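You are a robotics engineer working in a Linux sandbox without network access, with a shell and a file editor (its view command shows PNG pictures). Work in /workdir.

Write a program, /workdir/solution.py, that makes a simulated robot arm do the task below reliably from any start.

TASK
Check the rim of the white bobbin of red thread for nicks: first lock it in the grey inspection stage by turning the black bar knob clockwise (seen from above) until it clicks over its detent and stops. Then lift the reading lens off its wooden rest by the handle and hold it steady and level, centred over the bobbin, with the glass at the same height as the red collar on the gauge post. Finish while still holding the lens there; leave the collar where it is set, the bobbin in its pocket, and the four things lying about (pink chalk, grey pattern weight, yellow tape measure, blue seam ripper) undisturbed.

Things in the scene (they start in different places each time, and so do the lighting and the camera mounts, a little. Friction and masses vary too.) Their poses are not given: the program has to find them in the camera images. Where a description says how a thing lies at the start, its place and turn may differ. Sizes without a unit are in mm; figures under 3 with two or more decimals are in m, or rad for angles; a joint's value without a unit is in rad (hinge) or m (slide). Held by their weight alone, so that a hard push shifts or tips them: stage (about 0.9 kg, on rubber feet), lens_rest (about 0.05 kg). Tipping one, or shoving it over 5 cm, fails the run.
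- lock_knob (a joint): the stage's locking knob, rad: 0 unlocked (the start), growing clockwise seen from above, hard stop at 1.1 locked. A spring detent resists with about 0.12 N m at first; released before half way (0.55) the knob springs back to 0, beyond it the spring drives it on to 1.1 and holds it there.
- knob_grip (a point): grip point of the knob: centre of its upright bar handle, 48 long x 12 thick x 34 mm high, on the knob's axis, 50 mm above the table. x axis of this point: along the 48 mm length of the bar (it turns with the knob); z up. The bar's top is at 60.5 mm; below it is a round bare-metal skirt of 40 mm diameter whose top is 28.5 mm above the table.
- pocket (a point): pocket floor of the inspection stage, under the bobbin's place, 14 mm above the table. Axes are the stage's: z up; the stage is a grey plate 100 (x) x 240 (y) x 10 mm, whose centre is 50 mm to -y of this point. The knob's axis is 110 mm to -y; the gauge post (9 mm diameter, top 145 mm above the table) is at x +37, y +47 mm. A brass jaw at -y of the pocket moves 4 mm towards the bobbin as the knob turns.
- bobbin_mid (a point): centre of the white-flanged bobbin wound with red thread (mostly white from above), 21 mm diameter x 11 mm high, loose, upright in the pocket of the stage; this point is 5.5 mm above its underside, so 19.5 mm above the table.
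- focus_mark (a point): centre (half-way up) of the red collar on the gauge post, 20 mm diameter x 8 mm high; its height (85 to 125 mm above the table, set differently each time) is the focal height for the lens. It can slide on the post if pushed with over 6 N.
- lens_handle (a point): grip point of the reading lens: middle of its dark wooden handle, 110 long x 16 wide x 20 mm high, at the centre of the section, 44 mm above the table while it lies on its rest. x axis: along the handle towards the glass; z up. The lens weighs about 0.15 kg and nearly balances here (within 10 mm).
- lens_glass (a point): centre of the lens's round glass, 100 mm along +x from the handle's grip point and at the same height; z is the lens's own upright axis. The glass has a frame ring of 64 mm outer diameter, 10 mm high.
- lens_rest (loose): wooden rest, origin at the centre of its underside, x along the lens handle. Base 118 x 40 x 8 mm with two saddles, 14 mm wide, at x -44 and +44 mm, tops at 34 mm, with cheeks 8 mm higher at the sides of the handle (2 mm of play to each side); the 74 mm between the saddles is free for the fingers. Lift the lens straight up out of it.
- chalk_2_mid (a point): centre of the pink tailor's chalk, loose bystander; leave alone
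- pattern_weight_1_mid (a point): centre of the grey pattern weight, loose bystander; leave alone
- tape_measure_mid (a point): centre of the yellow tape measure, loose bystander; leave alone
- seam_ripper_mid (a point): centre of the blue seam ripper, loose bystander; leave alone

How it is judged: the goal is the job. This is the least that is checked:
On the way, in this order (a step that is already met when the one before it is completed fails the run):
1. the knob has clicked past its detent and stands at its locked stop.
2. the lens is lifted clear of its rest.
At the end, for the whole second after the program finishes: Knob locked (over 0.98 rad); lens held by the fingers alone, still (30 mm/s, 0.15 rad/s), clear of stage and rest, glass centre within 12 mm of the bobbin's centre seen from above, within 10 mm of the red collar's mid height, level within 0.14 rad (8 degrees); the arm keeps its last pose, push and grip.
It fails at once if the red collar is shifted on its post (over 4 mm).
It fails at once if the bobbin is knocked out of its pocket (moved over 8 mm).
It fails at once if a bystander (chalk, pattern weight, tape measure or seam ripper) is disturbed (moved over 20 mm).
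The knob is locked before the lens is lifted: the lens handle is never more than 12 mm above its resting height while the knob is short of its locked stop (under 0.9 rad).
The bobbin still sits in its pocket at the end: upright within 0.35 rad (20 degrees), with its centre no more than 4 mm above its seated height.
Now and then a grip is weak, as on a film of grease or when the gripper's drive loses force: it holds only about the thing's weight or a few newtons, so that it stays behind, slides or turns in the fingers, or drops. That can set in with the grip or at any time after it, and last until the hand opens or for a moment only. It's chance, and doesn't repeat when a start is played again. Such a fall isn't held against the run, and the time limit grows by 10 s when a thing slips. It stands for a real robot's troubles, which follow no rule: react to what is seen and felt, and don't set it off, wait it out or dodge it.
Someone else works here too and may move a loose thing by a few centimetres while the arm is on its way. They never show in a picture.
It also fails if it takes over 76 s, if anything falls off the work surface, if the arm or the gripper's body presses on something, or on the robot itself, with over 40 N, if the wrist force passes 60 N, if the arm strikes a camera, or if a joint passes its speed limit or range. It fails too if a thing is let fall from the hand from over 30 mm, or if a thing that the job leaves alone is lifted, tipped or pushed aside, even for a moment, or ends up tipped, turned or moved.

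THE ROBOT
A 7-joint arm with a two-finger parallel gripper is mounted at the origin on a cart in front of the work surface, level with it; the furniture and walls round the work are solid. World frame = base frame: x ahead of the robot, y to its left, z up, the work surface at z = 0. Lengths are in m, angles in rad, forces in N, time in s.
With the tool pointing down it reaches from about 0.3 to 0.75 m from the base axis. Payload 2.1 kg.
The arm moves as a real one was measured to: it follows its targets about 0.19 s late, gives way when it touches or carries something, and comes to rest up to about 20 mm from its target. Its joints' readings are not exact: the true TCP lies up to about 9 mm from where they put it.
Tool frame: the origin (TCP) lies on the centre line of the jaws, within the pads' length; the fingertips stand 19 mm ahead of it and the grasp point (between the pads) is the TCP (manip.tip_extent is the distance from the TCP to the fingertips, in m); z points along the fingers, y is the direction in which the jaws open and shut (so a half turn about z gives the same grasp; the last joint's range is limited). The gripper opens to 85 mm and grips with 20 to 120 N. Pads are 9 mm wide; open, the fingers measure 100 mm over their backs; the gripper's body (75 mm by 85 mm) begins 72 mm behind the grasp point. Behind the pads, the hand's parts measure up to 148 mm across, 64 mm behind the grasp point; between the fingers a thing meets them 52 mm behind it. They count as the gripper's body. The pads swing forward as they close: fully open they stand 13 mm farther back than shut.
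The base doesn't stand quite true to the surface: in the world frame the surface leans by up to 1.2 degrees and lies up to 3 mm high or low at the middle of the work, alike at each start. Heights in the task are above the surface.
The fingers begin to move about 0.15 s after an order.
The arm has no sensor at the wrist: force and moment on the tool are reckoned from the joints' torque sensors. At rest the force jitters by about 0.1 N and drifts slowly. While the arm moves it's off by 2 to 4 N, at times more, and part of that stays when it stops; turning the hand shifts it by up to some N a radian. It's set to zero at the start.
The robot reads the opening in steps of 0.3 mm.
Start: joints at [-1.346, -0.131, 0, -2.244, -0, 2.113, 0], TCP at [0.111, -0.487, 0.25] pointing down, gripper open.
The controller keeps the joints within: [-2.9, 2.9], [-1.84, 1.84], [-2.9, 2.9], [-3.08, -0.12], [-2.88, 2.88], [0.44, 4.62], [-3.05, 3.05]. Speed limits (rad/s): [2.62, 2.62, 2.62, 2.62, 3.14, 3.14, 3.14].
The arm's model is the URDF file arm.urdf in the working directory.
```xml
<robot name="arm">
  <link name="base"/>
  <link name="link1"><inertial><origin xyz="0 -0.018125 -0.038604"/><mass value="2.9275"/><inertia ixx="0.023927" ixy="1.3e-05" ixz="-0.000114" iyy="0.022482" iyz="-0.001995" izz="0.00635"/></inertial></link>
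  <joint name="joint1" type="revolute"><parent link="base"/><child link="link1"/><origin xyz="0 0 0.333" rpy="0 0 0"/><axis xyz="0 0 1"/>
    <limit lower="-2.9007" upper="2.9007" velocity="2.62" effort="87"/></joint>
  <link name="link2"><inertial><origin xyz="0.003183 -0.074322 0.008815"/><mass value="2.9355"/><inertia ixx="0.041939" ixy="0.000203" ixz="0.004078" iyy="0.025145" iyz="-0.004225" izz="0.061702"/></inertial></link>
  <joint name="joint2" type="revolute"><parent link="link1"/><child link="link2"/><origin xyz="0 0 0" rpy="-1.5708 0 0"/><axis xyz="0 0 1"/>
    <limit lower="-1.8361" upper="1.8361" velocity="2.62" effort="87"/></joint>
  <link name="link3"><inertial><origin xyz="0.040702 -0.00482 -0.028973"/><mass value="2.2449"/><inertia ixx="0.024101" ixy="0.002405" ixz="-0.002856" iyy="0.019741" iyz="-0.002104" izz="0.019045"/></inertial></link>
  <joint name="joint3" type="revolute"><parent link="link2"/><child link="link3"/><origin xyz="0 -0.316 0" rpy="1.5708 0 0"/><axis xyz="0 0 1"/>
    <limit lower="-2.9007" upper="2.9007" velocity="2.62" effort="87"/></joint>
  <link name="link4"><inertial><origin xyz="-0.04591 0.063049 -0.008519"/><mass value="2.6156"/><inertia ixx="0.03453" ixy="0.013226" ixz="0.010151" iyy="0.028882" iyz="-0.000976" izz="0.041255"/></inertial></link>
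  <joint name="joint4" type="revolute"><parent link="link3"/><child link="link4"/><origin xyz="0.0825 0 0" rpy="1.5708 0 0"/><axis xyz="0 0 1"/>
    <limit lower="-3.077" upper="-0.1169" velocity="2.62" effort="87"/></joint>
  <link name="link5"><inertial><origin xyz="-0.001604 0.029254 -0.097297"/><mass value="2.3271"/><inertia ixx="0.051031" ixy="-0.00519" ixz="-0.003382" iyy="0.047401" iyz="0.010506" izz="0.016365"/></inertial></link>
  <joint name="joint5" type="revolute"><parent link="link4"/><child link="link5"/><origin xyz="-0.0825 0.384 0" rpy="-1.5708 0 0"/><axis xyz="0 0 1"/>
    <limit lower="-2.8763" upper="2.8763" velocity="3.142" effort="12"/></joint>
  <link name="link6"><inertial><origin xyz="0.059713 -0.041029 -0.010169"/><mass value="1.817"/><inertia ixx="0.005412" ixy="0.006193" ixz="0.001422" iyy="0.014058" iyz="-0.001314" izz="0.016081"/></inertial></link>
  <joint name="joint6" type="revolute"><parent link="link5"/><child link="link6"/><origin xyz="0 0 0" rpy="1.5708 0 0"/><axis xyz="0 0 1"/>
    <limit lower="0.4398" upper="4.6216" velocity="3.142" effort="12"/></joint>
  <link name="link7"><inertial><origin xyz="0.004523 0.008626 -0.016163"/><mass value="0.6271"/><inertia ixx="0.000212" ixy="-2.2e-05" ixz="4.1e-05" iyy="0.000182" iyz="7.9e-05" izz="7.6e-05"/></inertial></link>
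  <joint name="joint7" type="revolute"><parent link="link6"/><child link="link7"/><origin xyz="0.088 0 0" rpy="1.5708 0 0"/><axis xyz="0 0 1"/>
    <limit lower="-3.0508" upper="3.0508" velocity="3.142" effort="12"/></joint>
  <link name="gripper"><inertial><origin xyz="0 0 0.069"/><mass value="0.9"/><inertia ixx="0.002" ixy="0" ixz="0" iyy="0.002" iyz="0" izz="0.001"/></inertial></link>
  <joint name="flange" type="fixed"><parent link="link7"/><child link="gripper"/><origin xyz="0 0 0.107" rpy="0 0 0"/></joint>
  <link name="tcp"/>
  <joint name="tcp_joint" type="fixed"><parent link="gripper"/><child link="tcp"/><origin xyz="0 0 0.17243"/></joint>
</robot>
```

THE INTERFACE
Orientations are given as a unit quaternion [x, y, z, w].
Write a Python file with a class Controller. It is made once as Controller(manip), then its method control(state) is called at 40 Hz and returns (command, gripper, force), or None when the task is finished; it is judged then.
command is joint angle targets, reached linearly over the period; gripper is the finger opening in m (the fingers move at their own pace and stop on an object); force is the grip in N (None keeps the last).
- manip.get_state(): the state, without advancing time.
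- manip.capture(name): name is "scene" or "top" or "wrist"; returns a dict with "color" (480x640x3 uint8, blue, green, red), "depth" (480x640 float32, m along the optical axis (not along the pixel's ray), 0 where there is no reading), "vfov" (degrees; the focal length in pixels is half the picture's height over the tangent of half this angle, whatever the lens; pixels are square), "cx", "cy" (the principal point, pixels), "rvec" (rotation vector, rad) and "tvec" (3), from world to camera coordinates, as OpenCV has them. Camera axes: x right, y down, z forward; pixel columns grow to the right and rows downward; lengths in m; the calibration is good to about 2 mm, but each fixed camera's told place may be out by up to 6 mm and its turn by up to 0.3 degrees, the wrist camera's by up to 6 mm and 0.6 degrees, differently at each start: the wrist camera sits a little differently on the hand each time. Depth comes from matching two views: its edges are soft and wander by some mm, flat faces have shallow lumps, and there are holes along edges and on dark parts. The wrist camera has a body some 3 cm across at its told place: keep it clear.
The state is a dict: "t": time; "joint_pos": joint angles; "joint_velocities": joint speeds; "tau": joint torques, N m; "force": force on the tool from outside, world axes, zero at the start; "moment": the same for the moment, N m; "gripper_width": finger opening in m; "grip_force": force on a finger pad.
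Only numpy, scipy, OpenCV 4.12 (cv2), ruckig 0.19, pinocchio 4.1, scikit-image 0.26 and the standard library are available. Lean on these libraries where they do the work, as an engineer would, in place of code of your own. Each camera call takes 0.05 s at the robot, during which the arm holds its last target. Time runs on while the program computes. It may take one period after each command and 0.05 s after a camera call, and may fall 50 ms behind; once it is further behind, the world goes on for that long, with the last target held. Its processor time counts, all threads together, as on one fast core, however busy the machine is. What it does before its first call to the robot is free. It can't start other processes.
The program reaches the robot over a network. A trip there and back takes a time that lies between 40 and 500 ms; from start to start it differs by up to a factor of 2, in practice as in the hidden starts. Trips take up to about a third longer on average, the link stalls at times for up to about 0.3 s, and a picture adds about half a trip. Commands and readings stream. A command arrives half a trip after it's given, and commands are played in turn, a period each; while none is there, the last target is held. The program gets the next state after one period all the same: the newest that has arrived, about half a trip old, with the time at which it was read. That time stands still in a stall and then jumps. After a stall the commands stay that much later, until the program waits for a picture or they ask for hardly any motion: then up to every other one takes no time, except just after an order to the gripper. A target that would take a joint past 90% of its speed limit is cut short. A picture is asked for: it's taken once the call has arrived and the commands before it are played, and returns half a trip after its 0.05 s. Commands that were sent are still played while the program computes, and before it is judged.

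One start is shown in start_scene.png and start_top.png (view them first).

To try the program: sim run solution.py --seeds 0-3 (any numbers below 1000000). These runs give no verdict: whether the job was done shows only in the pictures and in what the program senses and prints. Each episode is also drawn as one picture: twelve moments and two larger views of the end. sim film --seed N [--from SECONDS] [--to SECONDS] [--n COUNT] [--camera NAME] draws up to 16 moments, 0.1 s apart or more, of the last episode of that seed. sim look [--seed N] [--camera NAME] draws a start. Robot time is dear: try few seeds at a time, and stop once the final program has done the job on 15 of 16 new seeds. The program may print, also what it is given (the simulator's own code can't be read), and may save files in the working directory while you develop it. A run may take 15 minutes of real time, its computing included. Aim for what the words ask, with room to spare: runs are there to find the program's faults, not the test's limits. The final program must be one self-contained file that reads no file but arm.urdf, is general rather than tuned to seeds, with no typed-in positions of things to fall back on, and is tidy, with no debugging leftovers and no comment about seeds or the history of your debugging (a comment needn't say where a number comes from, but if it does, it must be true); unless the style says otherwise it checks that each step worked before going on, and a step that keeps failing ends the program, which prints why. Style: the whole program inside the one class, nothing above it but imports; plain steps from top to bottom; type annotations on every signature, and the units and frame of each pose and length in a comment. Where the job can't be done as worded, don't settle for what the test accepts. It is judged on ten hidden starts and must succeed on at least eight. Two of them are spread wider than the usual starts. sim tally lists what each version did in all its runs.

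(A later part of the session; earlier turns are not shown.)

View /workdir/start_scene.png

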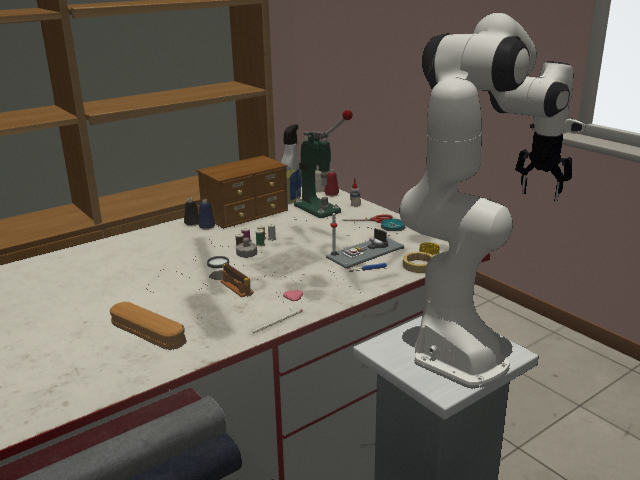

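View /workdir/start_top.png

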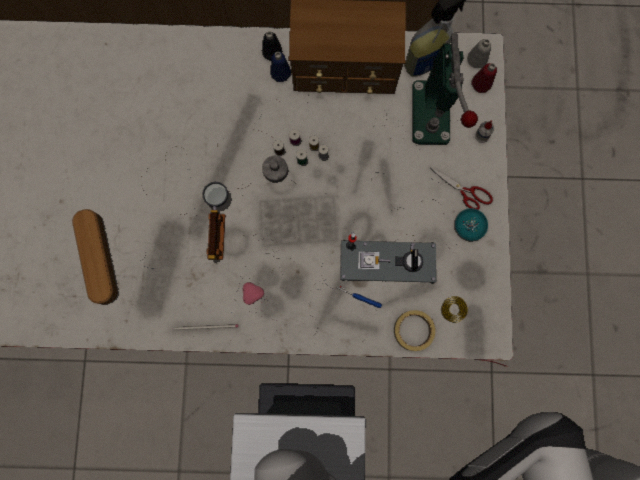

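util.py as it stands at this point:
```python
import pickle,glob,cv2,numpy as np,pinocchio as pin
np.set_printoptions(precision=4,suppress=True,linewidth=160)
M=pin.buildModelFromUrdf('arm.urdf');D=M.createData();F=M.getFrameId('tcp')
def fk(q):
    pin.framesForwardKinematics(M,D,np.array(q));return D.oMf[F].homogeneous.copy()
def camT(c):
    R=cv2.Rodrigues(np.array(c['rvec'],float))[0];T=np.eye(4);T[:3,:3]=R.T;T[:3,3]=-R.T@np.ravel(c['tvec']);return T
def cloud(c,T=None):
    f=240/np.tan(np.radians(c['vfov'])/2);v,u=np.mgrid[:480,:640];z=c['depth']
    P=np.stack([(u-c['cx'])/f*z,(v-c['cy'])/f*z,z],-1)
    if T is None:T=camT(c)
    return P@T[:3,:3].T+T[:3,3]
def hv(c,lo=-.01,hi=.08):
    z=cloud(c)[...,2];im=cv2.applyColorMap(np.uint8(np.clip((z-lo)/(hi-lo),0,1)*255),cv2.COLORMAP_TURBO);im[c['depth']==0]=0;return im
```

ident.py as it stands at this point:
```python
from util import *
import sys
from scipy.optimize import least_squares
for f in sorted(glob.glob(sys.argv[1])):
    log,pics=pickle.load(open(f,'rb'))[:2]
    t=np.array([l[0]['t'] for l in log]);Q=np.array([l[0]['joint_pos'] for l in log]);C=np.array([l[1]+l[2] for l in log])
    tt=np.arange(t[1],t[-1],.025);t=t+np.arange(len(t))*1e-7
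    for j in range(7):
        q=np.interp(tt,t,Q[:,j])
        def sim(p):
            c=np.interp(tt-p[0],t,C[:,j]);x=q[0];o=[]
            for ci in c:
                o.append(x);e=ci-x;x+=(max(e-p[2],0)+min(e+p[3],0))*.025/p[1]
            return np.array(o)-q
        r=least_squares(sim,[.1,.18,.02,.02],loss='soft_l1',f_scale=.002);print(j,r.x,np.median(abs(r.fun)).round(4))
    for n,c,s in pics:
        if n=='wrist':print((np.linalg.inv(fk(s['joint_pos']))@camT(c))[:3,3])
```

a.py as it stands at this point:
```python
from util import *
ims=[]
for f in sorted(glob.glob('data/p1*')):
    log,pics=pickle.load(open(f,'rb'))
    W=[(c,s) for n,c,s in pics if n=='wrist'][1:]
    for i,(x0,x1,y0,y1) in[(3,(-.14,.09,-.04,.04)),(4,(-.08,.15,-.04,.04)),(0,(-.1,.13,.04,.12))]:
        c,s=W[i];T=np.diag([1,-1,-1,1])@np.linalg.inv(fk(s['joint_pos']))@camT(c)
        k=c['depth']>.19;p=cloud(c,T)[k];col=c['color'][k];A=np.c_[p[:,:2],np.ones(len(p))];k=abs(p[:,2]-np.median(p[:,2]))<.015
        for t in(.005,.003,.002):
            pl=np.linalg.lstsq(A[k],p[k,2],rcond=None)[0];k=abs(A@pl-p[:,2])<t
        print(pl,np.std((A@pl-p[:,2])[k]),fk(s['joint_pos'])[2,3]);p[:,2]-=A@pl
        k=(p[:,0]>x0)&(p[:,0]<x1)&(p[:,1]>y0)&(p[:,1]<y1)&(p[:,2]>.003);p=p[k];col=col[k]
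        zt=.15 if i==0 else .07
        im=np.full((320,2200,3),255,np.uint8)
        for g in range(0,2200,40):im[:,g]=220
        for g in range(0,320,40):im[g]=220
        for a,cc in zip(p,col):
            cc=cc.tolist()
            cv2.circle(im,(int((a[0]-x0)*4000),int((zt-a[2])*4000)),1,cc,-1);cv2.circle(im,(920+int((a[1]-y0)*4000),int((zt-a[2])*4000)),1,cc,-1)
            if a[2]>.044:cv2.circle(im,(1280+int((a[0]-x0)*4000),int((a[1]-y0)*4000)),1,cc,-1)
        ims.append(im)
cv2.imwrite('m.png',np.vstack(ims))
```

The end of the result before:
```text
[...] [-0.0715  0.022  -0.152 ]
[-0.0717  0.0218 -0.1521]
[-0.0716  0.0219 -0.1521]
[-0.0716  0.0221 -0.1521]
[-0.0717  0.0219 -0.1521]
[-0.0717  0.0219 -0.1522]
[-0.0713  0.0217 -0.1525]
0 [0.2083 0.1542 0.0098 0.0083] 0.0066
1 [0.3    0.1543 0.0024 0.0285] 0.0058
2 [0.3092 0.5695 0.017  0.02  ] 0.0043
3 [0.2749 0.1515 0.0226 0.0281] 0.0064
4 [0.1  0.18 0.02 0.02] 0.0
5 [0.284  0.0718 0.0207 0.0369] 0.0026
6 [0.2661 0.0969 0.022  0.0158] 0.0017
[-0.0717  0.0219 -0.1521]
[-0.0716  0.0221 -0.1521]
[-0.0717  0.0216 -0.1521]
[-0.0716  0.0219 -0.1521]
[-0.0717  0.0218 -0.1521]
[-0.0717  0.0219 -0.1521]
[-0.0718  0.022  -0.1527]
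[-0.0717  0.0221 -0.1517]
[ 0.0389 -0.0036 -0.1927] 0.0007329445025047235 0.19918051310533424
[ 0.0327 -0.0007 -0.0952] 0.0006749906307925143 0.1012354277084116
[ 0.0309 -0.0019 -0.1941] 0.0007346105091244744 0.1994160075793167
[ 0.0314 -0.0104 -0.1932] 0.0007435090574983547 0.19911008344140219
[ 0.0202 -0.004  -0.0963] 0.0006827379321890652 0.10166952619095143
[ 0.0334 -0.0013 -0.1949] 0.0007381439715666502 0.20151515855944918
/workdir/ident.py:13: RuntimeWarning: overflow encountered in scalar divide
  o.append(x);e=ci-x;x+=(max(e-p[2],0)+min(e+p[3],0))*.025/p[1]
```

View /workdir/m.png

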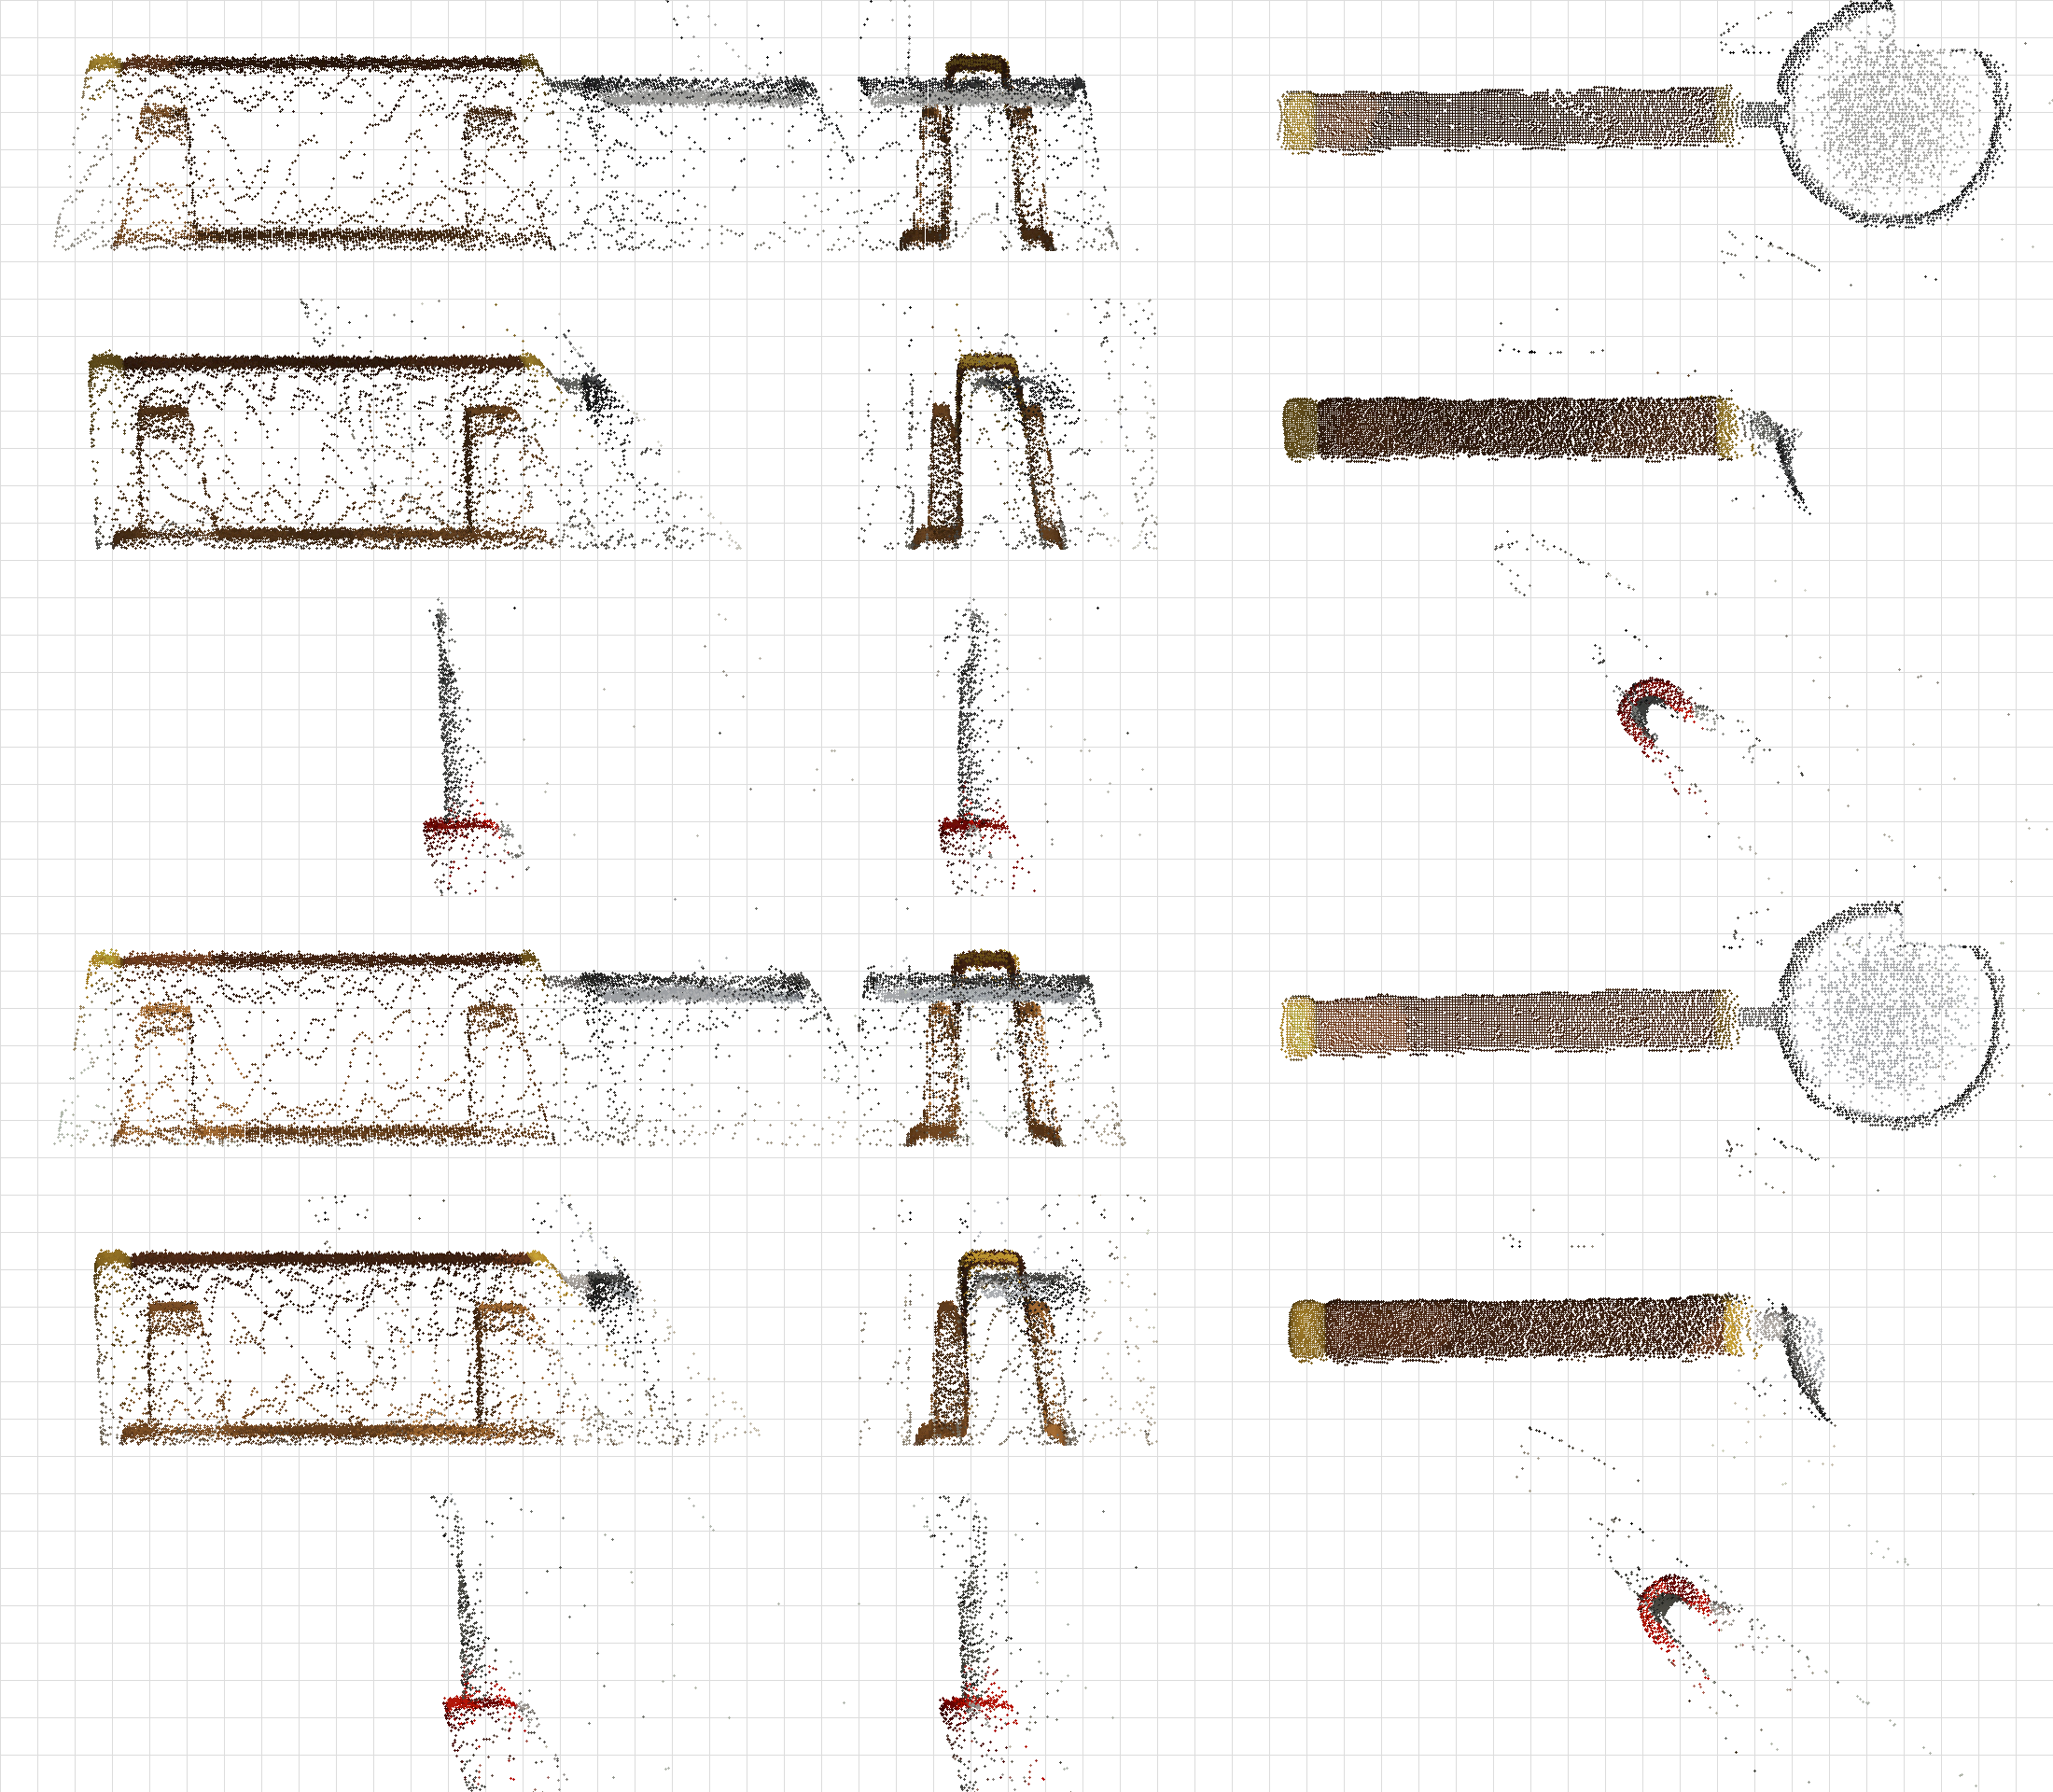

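```bash
cd /workdir; cat > ident.py <<'E'
from util import *
import sys
from scipy.optimize import least_squares
for f in sorted(glob.glob(sys.argv[1])):
    log,pics=pickle.load(open(f,'rb'))[:2]
    Q=np.array([l[0]['joint_pos'] for l in log]);V=np.array([l[0]['joint_velocities'] for l in log]);C=np.array([l[1]+l[2] for l in log])
    J=np.array([pin.computeFrameJacobian(M,D,q,M.getFrameId('gripper'),pin.LOCAL_WORLD_ALIGNED) for q in Q]);n=np.arange(len(Q))
    slow=(abs(V).max(1)<.3)&(abs(C-np.roll(C,12,0)).max(1)<.1);mv=(abs(V)>.008)&slow[:,None]
    Kq=np.diag([40,30,50,25,35,25,10.]);Dq=np.diag([4,6,5,5,3,2,1.])
    def res(p):
        c=np.stack([np.interp(n-p[0],n,C[:,j]) for j in range(7)],1)
        K=Kq+J.transpose(0,2,1)@np.diag([p[1]]*3+[p[2]]*3)@J;Dd=Dq+J.transpose(0,2,1)@np.diag([37]*3+[2]*3)@J
        return (np.einsum('nij,nj->ni',K,c-Q)-p[3]*np.einsum('nij,nj->ni',Dd,V)-p[4:11]*np.sign(V)-p[11:18])
    r=least_squares(lambda p:res(p)[mv],[4.3,750,15,1]+[.5]*7+[0]*7,loss='soft_l1',f_scale=.1,x_scale=[1,100,2,.1]+[.1]*14)
    print(r.x[:4],r.x[4:11],r.x[11:],np.median(abs(r.fun)),mv.sum(0),sep='\n')
E
python ident.py 'data/p1*'; cat > a.py <<'E'
from util import *
T=np.array([[0,.9669,.2551,-.0717],[-1,0,0,.0219],[0,-.2551,.9669,-.1521],[0,0,0,1]])
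W=[]
for f in sorted(glob.glob('data/p0*')):d=pickle.load(open(f,'rb'));W+=[d['wrist'],d['wrist2']]
for f in sorted(glob.glob('data/p1*')):d=pickle.load(open(f,'rb'));W+=[d[1][1][1],d[1][3][1]]
for w in W:
    k=(w['depth']>0)&(w['depth']<.25);p=cloud(w,T)[k];dark=w['color'][k].max(1)<22;o=[]
    for s in(1,-1):
        f=(s*p[:,1]>.03)&(s*p[:,1]<.06)&(p[:,2]>-.03)&(p[:,2]<.02)&(abs(p[:,0])<.02)
        y=s*np.percentile(s*p[f&(p[:,2]<-.003),1],12)
        x=np.percentile(p[f&(p[:,2]>-.012)&(p[:,2]<0)&(abs(p[:,1]-y)<.007),0],25)
        # silhouette on plane x
        r=p[f]-T[:3,3];z=T[2,3]+r[:,2]*(x-T[0,3])/r[:,0]
        o+=[x,y,np.percentile(z,99.5),np.percentile(p[f&(abs(p[:,1]-y)<.004),2],98)]
    o=np.array(o)*1e3;print(o.round(1),((o[:4]+o[4:])/2).round(1),round(o[1]-o[5],1))
E
python a.py
```

```text
[ 14.9149 -32.7565   0.3134  -0.1549]
[0.574  0.678  0.6001 0.613  1.5879 0.6771 0.2048]
[-0.0933 -0.1745  0.1769 -0.1637  1.0669 -0.2531  0.0353]
0.06610061678588587
[103 225 142 292   0 237 230]
[ 17.0967 -85.2503  -6.152   -0.0965]
[  0.6045   0.4936   0.597    0.6871 -48.8242   0.5837   0.0857]
[ 0.0538  0.0029  0.0802 -0.2746 -3.6255 -0.3008  0.0165]
0.07384633228424681
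[137 255 131 307   0 241 214]
[ -3.2  46.    2.    5.3  -2.4 -39.4   1.8   2.2] [-2.8  3.3  1.9  3.8] 85.5
[ -3.   46.    2.4   4.5  -2.5 -39.4   1.6   2.6] [-2.7  3.3  2.   3.6] 85.4
[ -3.9  45.7   2.5  10.2  -4.2 -39.9   2.8   2.5] [-4.   2.9  2.7  6.3] 85.6
[ -3.8  45.5   1.7   7.   -4.2 -40.    2.8   2.7] [-4.   2.8  2.3  4.8] 85.5
[ -3.9  42.2  -0.6   2.9  -3.9 -43.4   0.5  -0.1] [-3.9 -0.6 -0.1  1.4] 85.6
[ -3.9  42.1  -0.7   1.8  -4.  -43.4   0.3   0.2] [-3.9 -0.6 -0.2  1. ] 85.5
[ -4.   45.4   2.3   4.9  -4.1 -40.    1.9   2.2] [-4.   2.7  2.1  3.5] 85.4
[ -3.9  45.3   2.6   7.9  -4.2 -39.8   2.9   2.7] [-4.   2.7  2.7  5.3] 85.1
[ -3.2  45.9   2.    4.   -2.6 -39.4   2.4   2.3] [-2.9  3.2  2.2  3.1] 85.3
[ -3.   45.7   2.4   3.8  -2.5 -39.3   3.6   3.5] [-2.8  3.2  3.   3.6] 85.0
```

```bash
cd /workdir; cat > ident.py <<'E'
from util import *
import sys
from scipy.optimize import least_squares
ims=[]
for f in sorted(glob.glob(sys.argv[1])):
    log,pics=pickle.load(open(f,'rb'))[:2]
    t=np.array([l[0]['t'] for l in log]);Q=np.array([l[0]['joint_pos'] for l in log]);V=np.array([l[0]['joint_velocities'] for l in log]);C=np.array([l[1]+l[2] for l in log])
    print('stalls',[(round(a,2),round(b,2)) for a,b in zip(t,np.diff(t)) if b>.06])
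    im=np.full((7*130,2000,3),255,np.uint8)
    for j in range(7):
        for g in(-.04,-.02,0,.02,.04):cv2.line(im,(0,int(j*130+65-g*1500)),(2000,int(j*130+65-g*1500)),(200,200,200) if g else (0,0,0))
        for y,col in[(np.roll(C,5,0)-Q,(0,0,255)),(V*.3,(255,0,0))]:
            cv2.polylines(im,[np.int32(np.c_[np.arange(len(t))*2000/len(t),j*130+65-np.clip(y[:,j],-.042,.042)*1500])],False,col)
    ims.append(im)
cv2.imwrite('m.png',np.vstack(ims))
E
python ident.py 'data/p1*'
```

View /workdir/m.png

```text
stalls [(np.float64(0.0), np.float64(0.67)), (np.float64(1.27), np.float64(0.17)), (np.float64(4.79), np.float64(0.22)), (np.float64(8.08), np.float64(0.22)), (np.float64(11.37), np.float64(0.26)), (np.float64(11.92), np.float64(0.1)), (np.float64(12.05), np.float64(0.44)), (np.float64(15.22), np.float64(0.08)), (np.float64(17.89), np.float64(0.22)), (np.float64(21.21), np.float64(0.22)), (np.float64(26.6), np.float64(0.22)), (np.float64(27.86), np.float64(0.08))]
stalls [(np.float64(0.0), np.float64(0.86)), (np.float64(2.2), np.float64(0.26)), (np.float64(5.66), np.float64(0.28)), (np.float64(9.01), np.float64(0.28)), (np.float64(9.55), np.float64(0.07)), (np.float64(11.02), np.float64(0.21)), (np.float64(13.03), np.float64(0.28)), (np.float64(14.75), np.float64(0.08)), (np.float64(17.6), np.float64(0.14)), (np.float64(18.59), np.float64(0.4)), (np.float64(22.09), np.float64(0.28)), (np.float64(26.06), np.float64(0.18)), (np.float64(27.98), np.float64(0.27))]
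```

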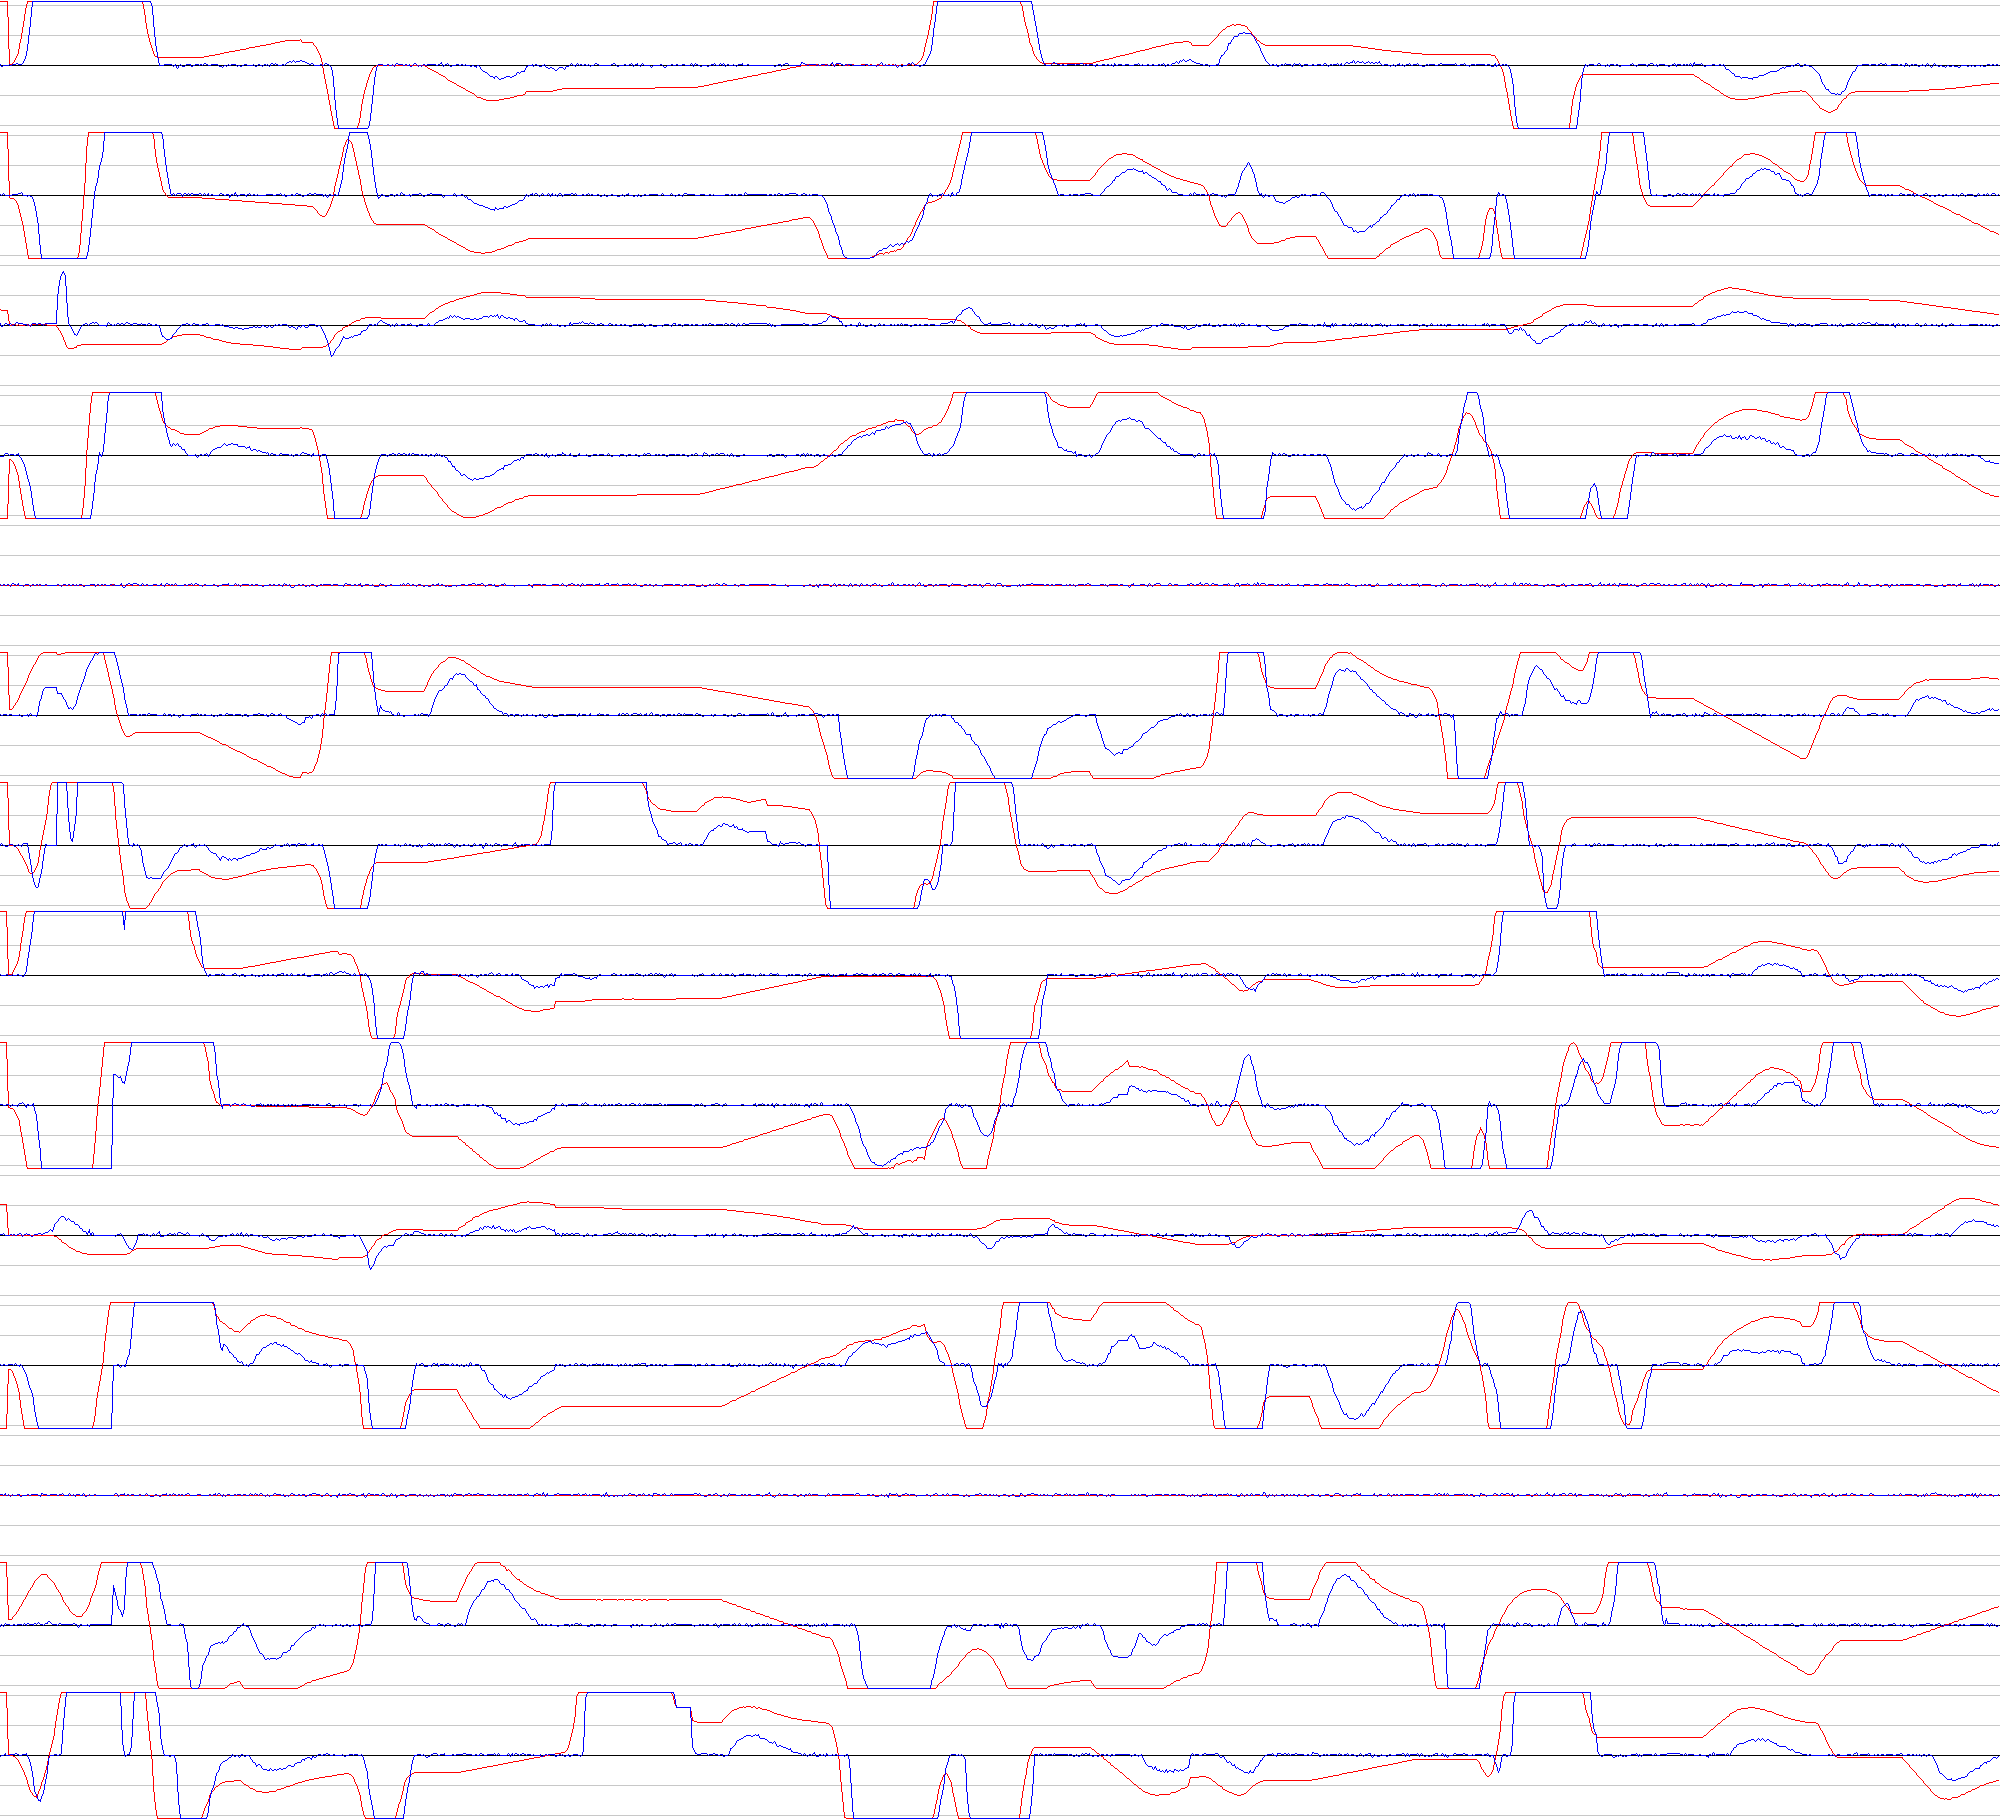

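```bash
cd /workdir; cat > ident.py <<'E'
from util import *
import sys
from scipy.signal import savgol_filter as sg
for f in sorted(glob.glob(sys.argv[1])):
    log,pics=pickle.load(open(f,'rb'))[:2]
    Q=np.array([l[0]['joint_pos'] for l in log]);V=np.array([l[0]['joint_velocities'] for l in log]);C=np.array([l[1]+l[2] for l in log])
    A=sg(V,7,2,deriv=1,delta=.025,axis=0);V=sg(V,7,2,axis=0)
    J=np.array([pin.computeFrameJacobian(M,D,q,M.getFrameId('gripper'),pin.LOCAL_WORLD_ALIGNED) for q in Q])
    slow=(abs(V).max(1)<.3)&(abs(C-np.roll(C,12,0)).max(1)<.1);mv=(abs(V)>.006)&slow[:,None]
    E=np.roll(C,5,0)-Q
    X=np.einsum('nij,nj->ni',J[:,:3].transpose(0,2,1)@J[:,:3],E);Y=np.einsum('nij,nj->ni',J[:,3:].transpose(0,2,1)@J[:,3:],E)
    for j in[0,1,2,3,5,6]:
        k=mv[:,j];B=np.c_[V[k,j]>0,V[k,j]<0,V[k,j],A[k,j]]
        c=np.linalg.lstsq(B,E[k,j],rcond=None)[0];r=np.median(abs(B@c-E[k,j]))
        B=np.c_[B,X[k,j],Y[k,j]];c2=np.linalg.lstsq(B,E[k,j],rcond=None)[0]
        print(j,c,round(r,4),c2,round(np.median(abs(B@c2-E[k,j])),4))
E
python ident.py 'data/p1*'
```

```text
0 [ 0.0135 -0.0193  0.1218  0.0182] 0.0009 [ 0.0135 -0.0191  0.1303  0.0187 -0.1928  0.016 ] 0.0009
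1 [ 0.0153 -0.0299  0.2073  0.0298] 0.0026 [ 0.012  -0.0221  0.2013  0.0247  0.2577  0.3094] 0.0031
2 [ 0.017  -0.0098  0.166   0.0035] 0.0016 [ 0.0179 -0.0118  0.18    0.0264 -3.3381 -0.1404] 0.0011
3 [ 0.0221 -0.0284  0.2503  0.0209] 0.0068 [ 0.0272 -0.0156  0.2339  0.0189 -2.2735 -0.5569] 0.0036
5 [ 0.0209 -0.0378  0.1808  0.0149] 0.0019 [ 0.0155 -0.0269  0.1121  0.0089 -8.7257  0.2788] 0.0009
6 [ 0.0242 -0.0168  0.1685  0.0102] 0.0007 [ 0.0267 -0.0187  0.1949  0.0114  0.     -0.1354] 0.0007
0 [ 0.0163 -0.0136  0.219   0.0218] 0.0055 [ 0.0147 -0.0135  0.332   0.0311 -3.679  -0.2296] 0.0035
1 [ 0.0157 -0.0305  0.1991  0.032 ] 0.004 [ 0.0104 -0.0195  0.1923  0.0247  0.4442  0.4046] 0.003
2 [ 0.0185 -0.0121 -0.0081  0.0148] 0.0036 [ 0.0164 -0.0112  0.2388  0.0286 -3.7847 -0.1033] 0.0016
3 [ 0.0258 -0.0332  0.2381  0.0244] 0.0046 [ 0.0241 -0.0179  0.2239  0.0218 -1.3241 -0.5848] 0.0034
5 [ 0.0234 -0.0385  0.2037  0.0188] 0.0011 [ 0.0088 -0.022   0.1084  0.0085 -8.0506  0.5819] 0.0014
6 [ 0.0234 -0.0178  0.186   0.0137] 0.0008 [ 0.0171 -0.0129  0.1113  0.0081 -0.      0.3389] 0.0008
```

```bash
cd /workdir; cat > ident.py <<'E'
from util import *
import sys
from scipy.signal import savgol_filter as sg
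for f in sorted(glob.glob(sys.argv[1])):
    log,pics=pickle.load(open(f,'rb'))[:2]
    Q=np.array([l[0]['joint_pos'] for l in log]);V=np.array([l[0]['joint_velocities'] for l in log]);C=np.array([l[1]+l[2] for l in log])
    A=sg(V,7,2,deriv=1,delta=.025,axis=0);V=sg(V,7,2,axis=0)
    MA=np.array([pin.rnea(M,D,q,v,a)-pin.rnea(M,D,q,0*v,0*a) for q,v,a in zip(Q,V,A)])
    J=np.array([pin.computeFrameJacobian(M,D,q,M.getFrameId('gripper'),pin.LOCAL_WORLD_ALIGNED) for q in Q])
    slow=(abs(V).max(1)<.2)&(abs(C-np.roll(C,12,0)).max(1)<.06);mv=(abs(V)>.006)&slow[:,None]
    for d in(5,7):
      E=np.roll(C,d,0)-Q
      for kx,kr in[(0,0),(200,5),(400,15),(750,15)]:
        K=np.diag([40,30,50,25,35,25,10.])+J.transpose(0,2,1)@np.diag([kx]*3+[kr]*3)@J
        Dd=np.diag([4,6,5,5,3,2,1.])+J.transpose(0,2,1)@np.diag([37]*3+[2]*3)@J*(kx>0)
        T=np.einsum('nij,nj->ni',K,E)-np.einsum('nij,nj->ni',Dd,V)-MA;s=''
        for j in[0,1,2,3,5,6]:
            a=T[mv[:,j]&(V[:,j]>0),j];b=T[mv[:,j]&(V[:,j]<0),j];ma,mb=np.median(a),np.median(b)
            s+=' | %.2f %.2f (%.2f)'%(ma,mb,np.percentile(abs(np.r_[a-ma,b-mb]),70)/(ma-mb)*2)
        print(d,kx,kr,s)
E
python ident.py 'data/p1*'
```

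```text
5 0 0  | 0.57 -0.76 (0.08) | 0.46 -0.98 (0.18) | 0.97 -0.56 (0.23) | 0.57 -0.80 (0.42) | 0.59 -1.00 (0.23) | 0.27 -0.19 (0.11)
5 200 5  | 0.64 -0.75 (0.09) | 0.11 -1.73 (0.21) | 0.98 -0.60 (0.13) | 1.09 -0.61 (0.28) | 0.66 -0.90 (0.13) | 0.32 -0.23 (0.07)
5 400 15  | 0.75 -0.82 (0.11) | -0.14 -2.80 (0.30) | 0.98 -0.61 (0.17) | 1.80 -0.42 (0.17) | 0.87 -0.88 (0.11) | 0.56 -0.42 (0.11)
5 750 15  | 0.91 -0.85 (0.18) | -0.67 -4.16 (0.45) | 0.96 -0.94 (0.44) | 3.05 -0.51 (0.25) | 0.83 -0.55 (0.16) | 0.56 -0.42 (0.11)
7 0 0  | 0.55 -0.72 (0.10) | 0.43 -0.93 (0.22) | 0.94 -0.52 (0.23) | 0.55 -0.77 (0.43) | 0.57 -0.99 (0.15) | 0.25 -0.18 (0.08)
7 200 5  | 0.62 -0.70 (0.08) | 0.09 -1.69 (0.20) | 0.97 -0.54 (0.15) | 1.06 -0.56 (0.31) | 0.65 -0.88 (0.08) | 0.30 -0.22 (0.08)
7 400 15  | 0.69 -0.74 (0.10) | -0.25 -2.81 (0.28) | 0.97 -0.61 (0.11) | 1.76 -0.33 (0.11) | 0.85 -0.87 (0.05) | 0.54 -0.39 (0.04)
7 750 15  | 0.83 -0.78 (0.12) | -0.90 -4.18 (0.42) | 0.95 -0.93 (0.38) | 2.97 -0.31 (0.20) | 0.77 -0.53 (0.13) | 0.54 -0.39 (0.04)
5 0 0  | 0.76 -0.82 (0.39) | 0.52 -0.98 (0.25) | 0.94 -0.68 (0.21) | 0.63 -0.90 (0.30) | 0.70 -1.04 (0.22) | 0.26 -0.20 (0.13)
5 200 5  | 0.82 -0.88 (0.21) | 0.18 -1.80 (0.19) | 0.88 -0.67 (0.14) | 1.21 -0.70 (0.25) | 0.73 -0.93 (0.19) | 0.33 -0.24 (0.14)
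5 400 15  | 0.83 -0.88 (0.22) | 0.00 -2.79 (0.25) | 1.02 -0.66 (0.14) | 1.82 -0.50 (0.26) | 0.91 -0.89 (0.19) | 0.57 -0.46 (0.15)
5 750 15  | 1.22 -1.29 (0.34) | -0.63 -4.29 (0.35) | 0.97 -0.27 (0.92) | 3.13 -0.56 (0.29) | 0.86 -0.57 (0.19) | 0.57 -0.46 (0.15)
7 0 0  | 0.72 -0.78 (0.41) | 0.48 -0.97 (0.26) | 0.89 -0.67 (0.22) | 0.62 -0.85 (0.30) | 0.65 -1.02 (0.16) | 0.25 -0.19 (0.10)
7 200 5  | 0.80 -0.81 (0.25) | 0.13 -1.76 (0.16) | 0.83 -0.64 (0.18) | 1.18 -0.65 (0.25) | 0.71 -0.91 (0.11) | 0.32 -0.24 (0.10)
7 400 15  | 0.80 -0.84 (0.20) | -0.09 -2.78 (0.19) | 0.95 -0.66 (0.09) | 1.80 -0.42 (0.19) | 0.89 -0.88 (0.12) | 0.56 -0.44 (0.10)
7 750 15  | 1.16 -1.17 (0.26) | -0.75 -4.23 (0.27) | 0.87 -0.29 (0.90) | 3.10 -0.42 (0.25) | 0.82 -0.56 (0.13) | 0.56 -0.44 (0.10)
```

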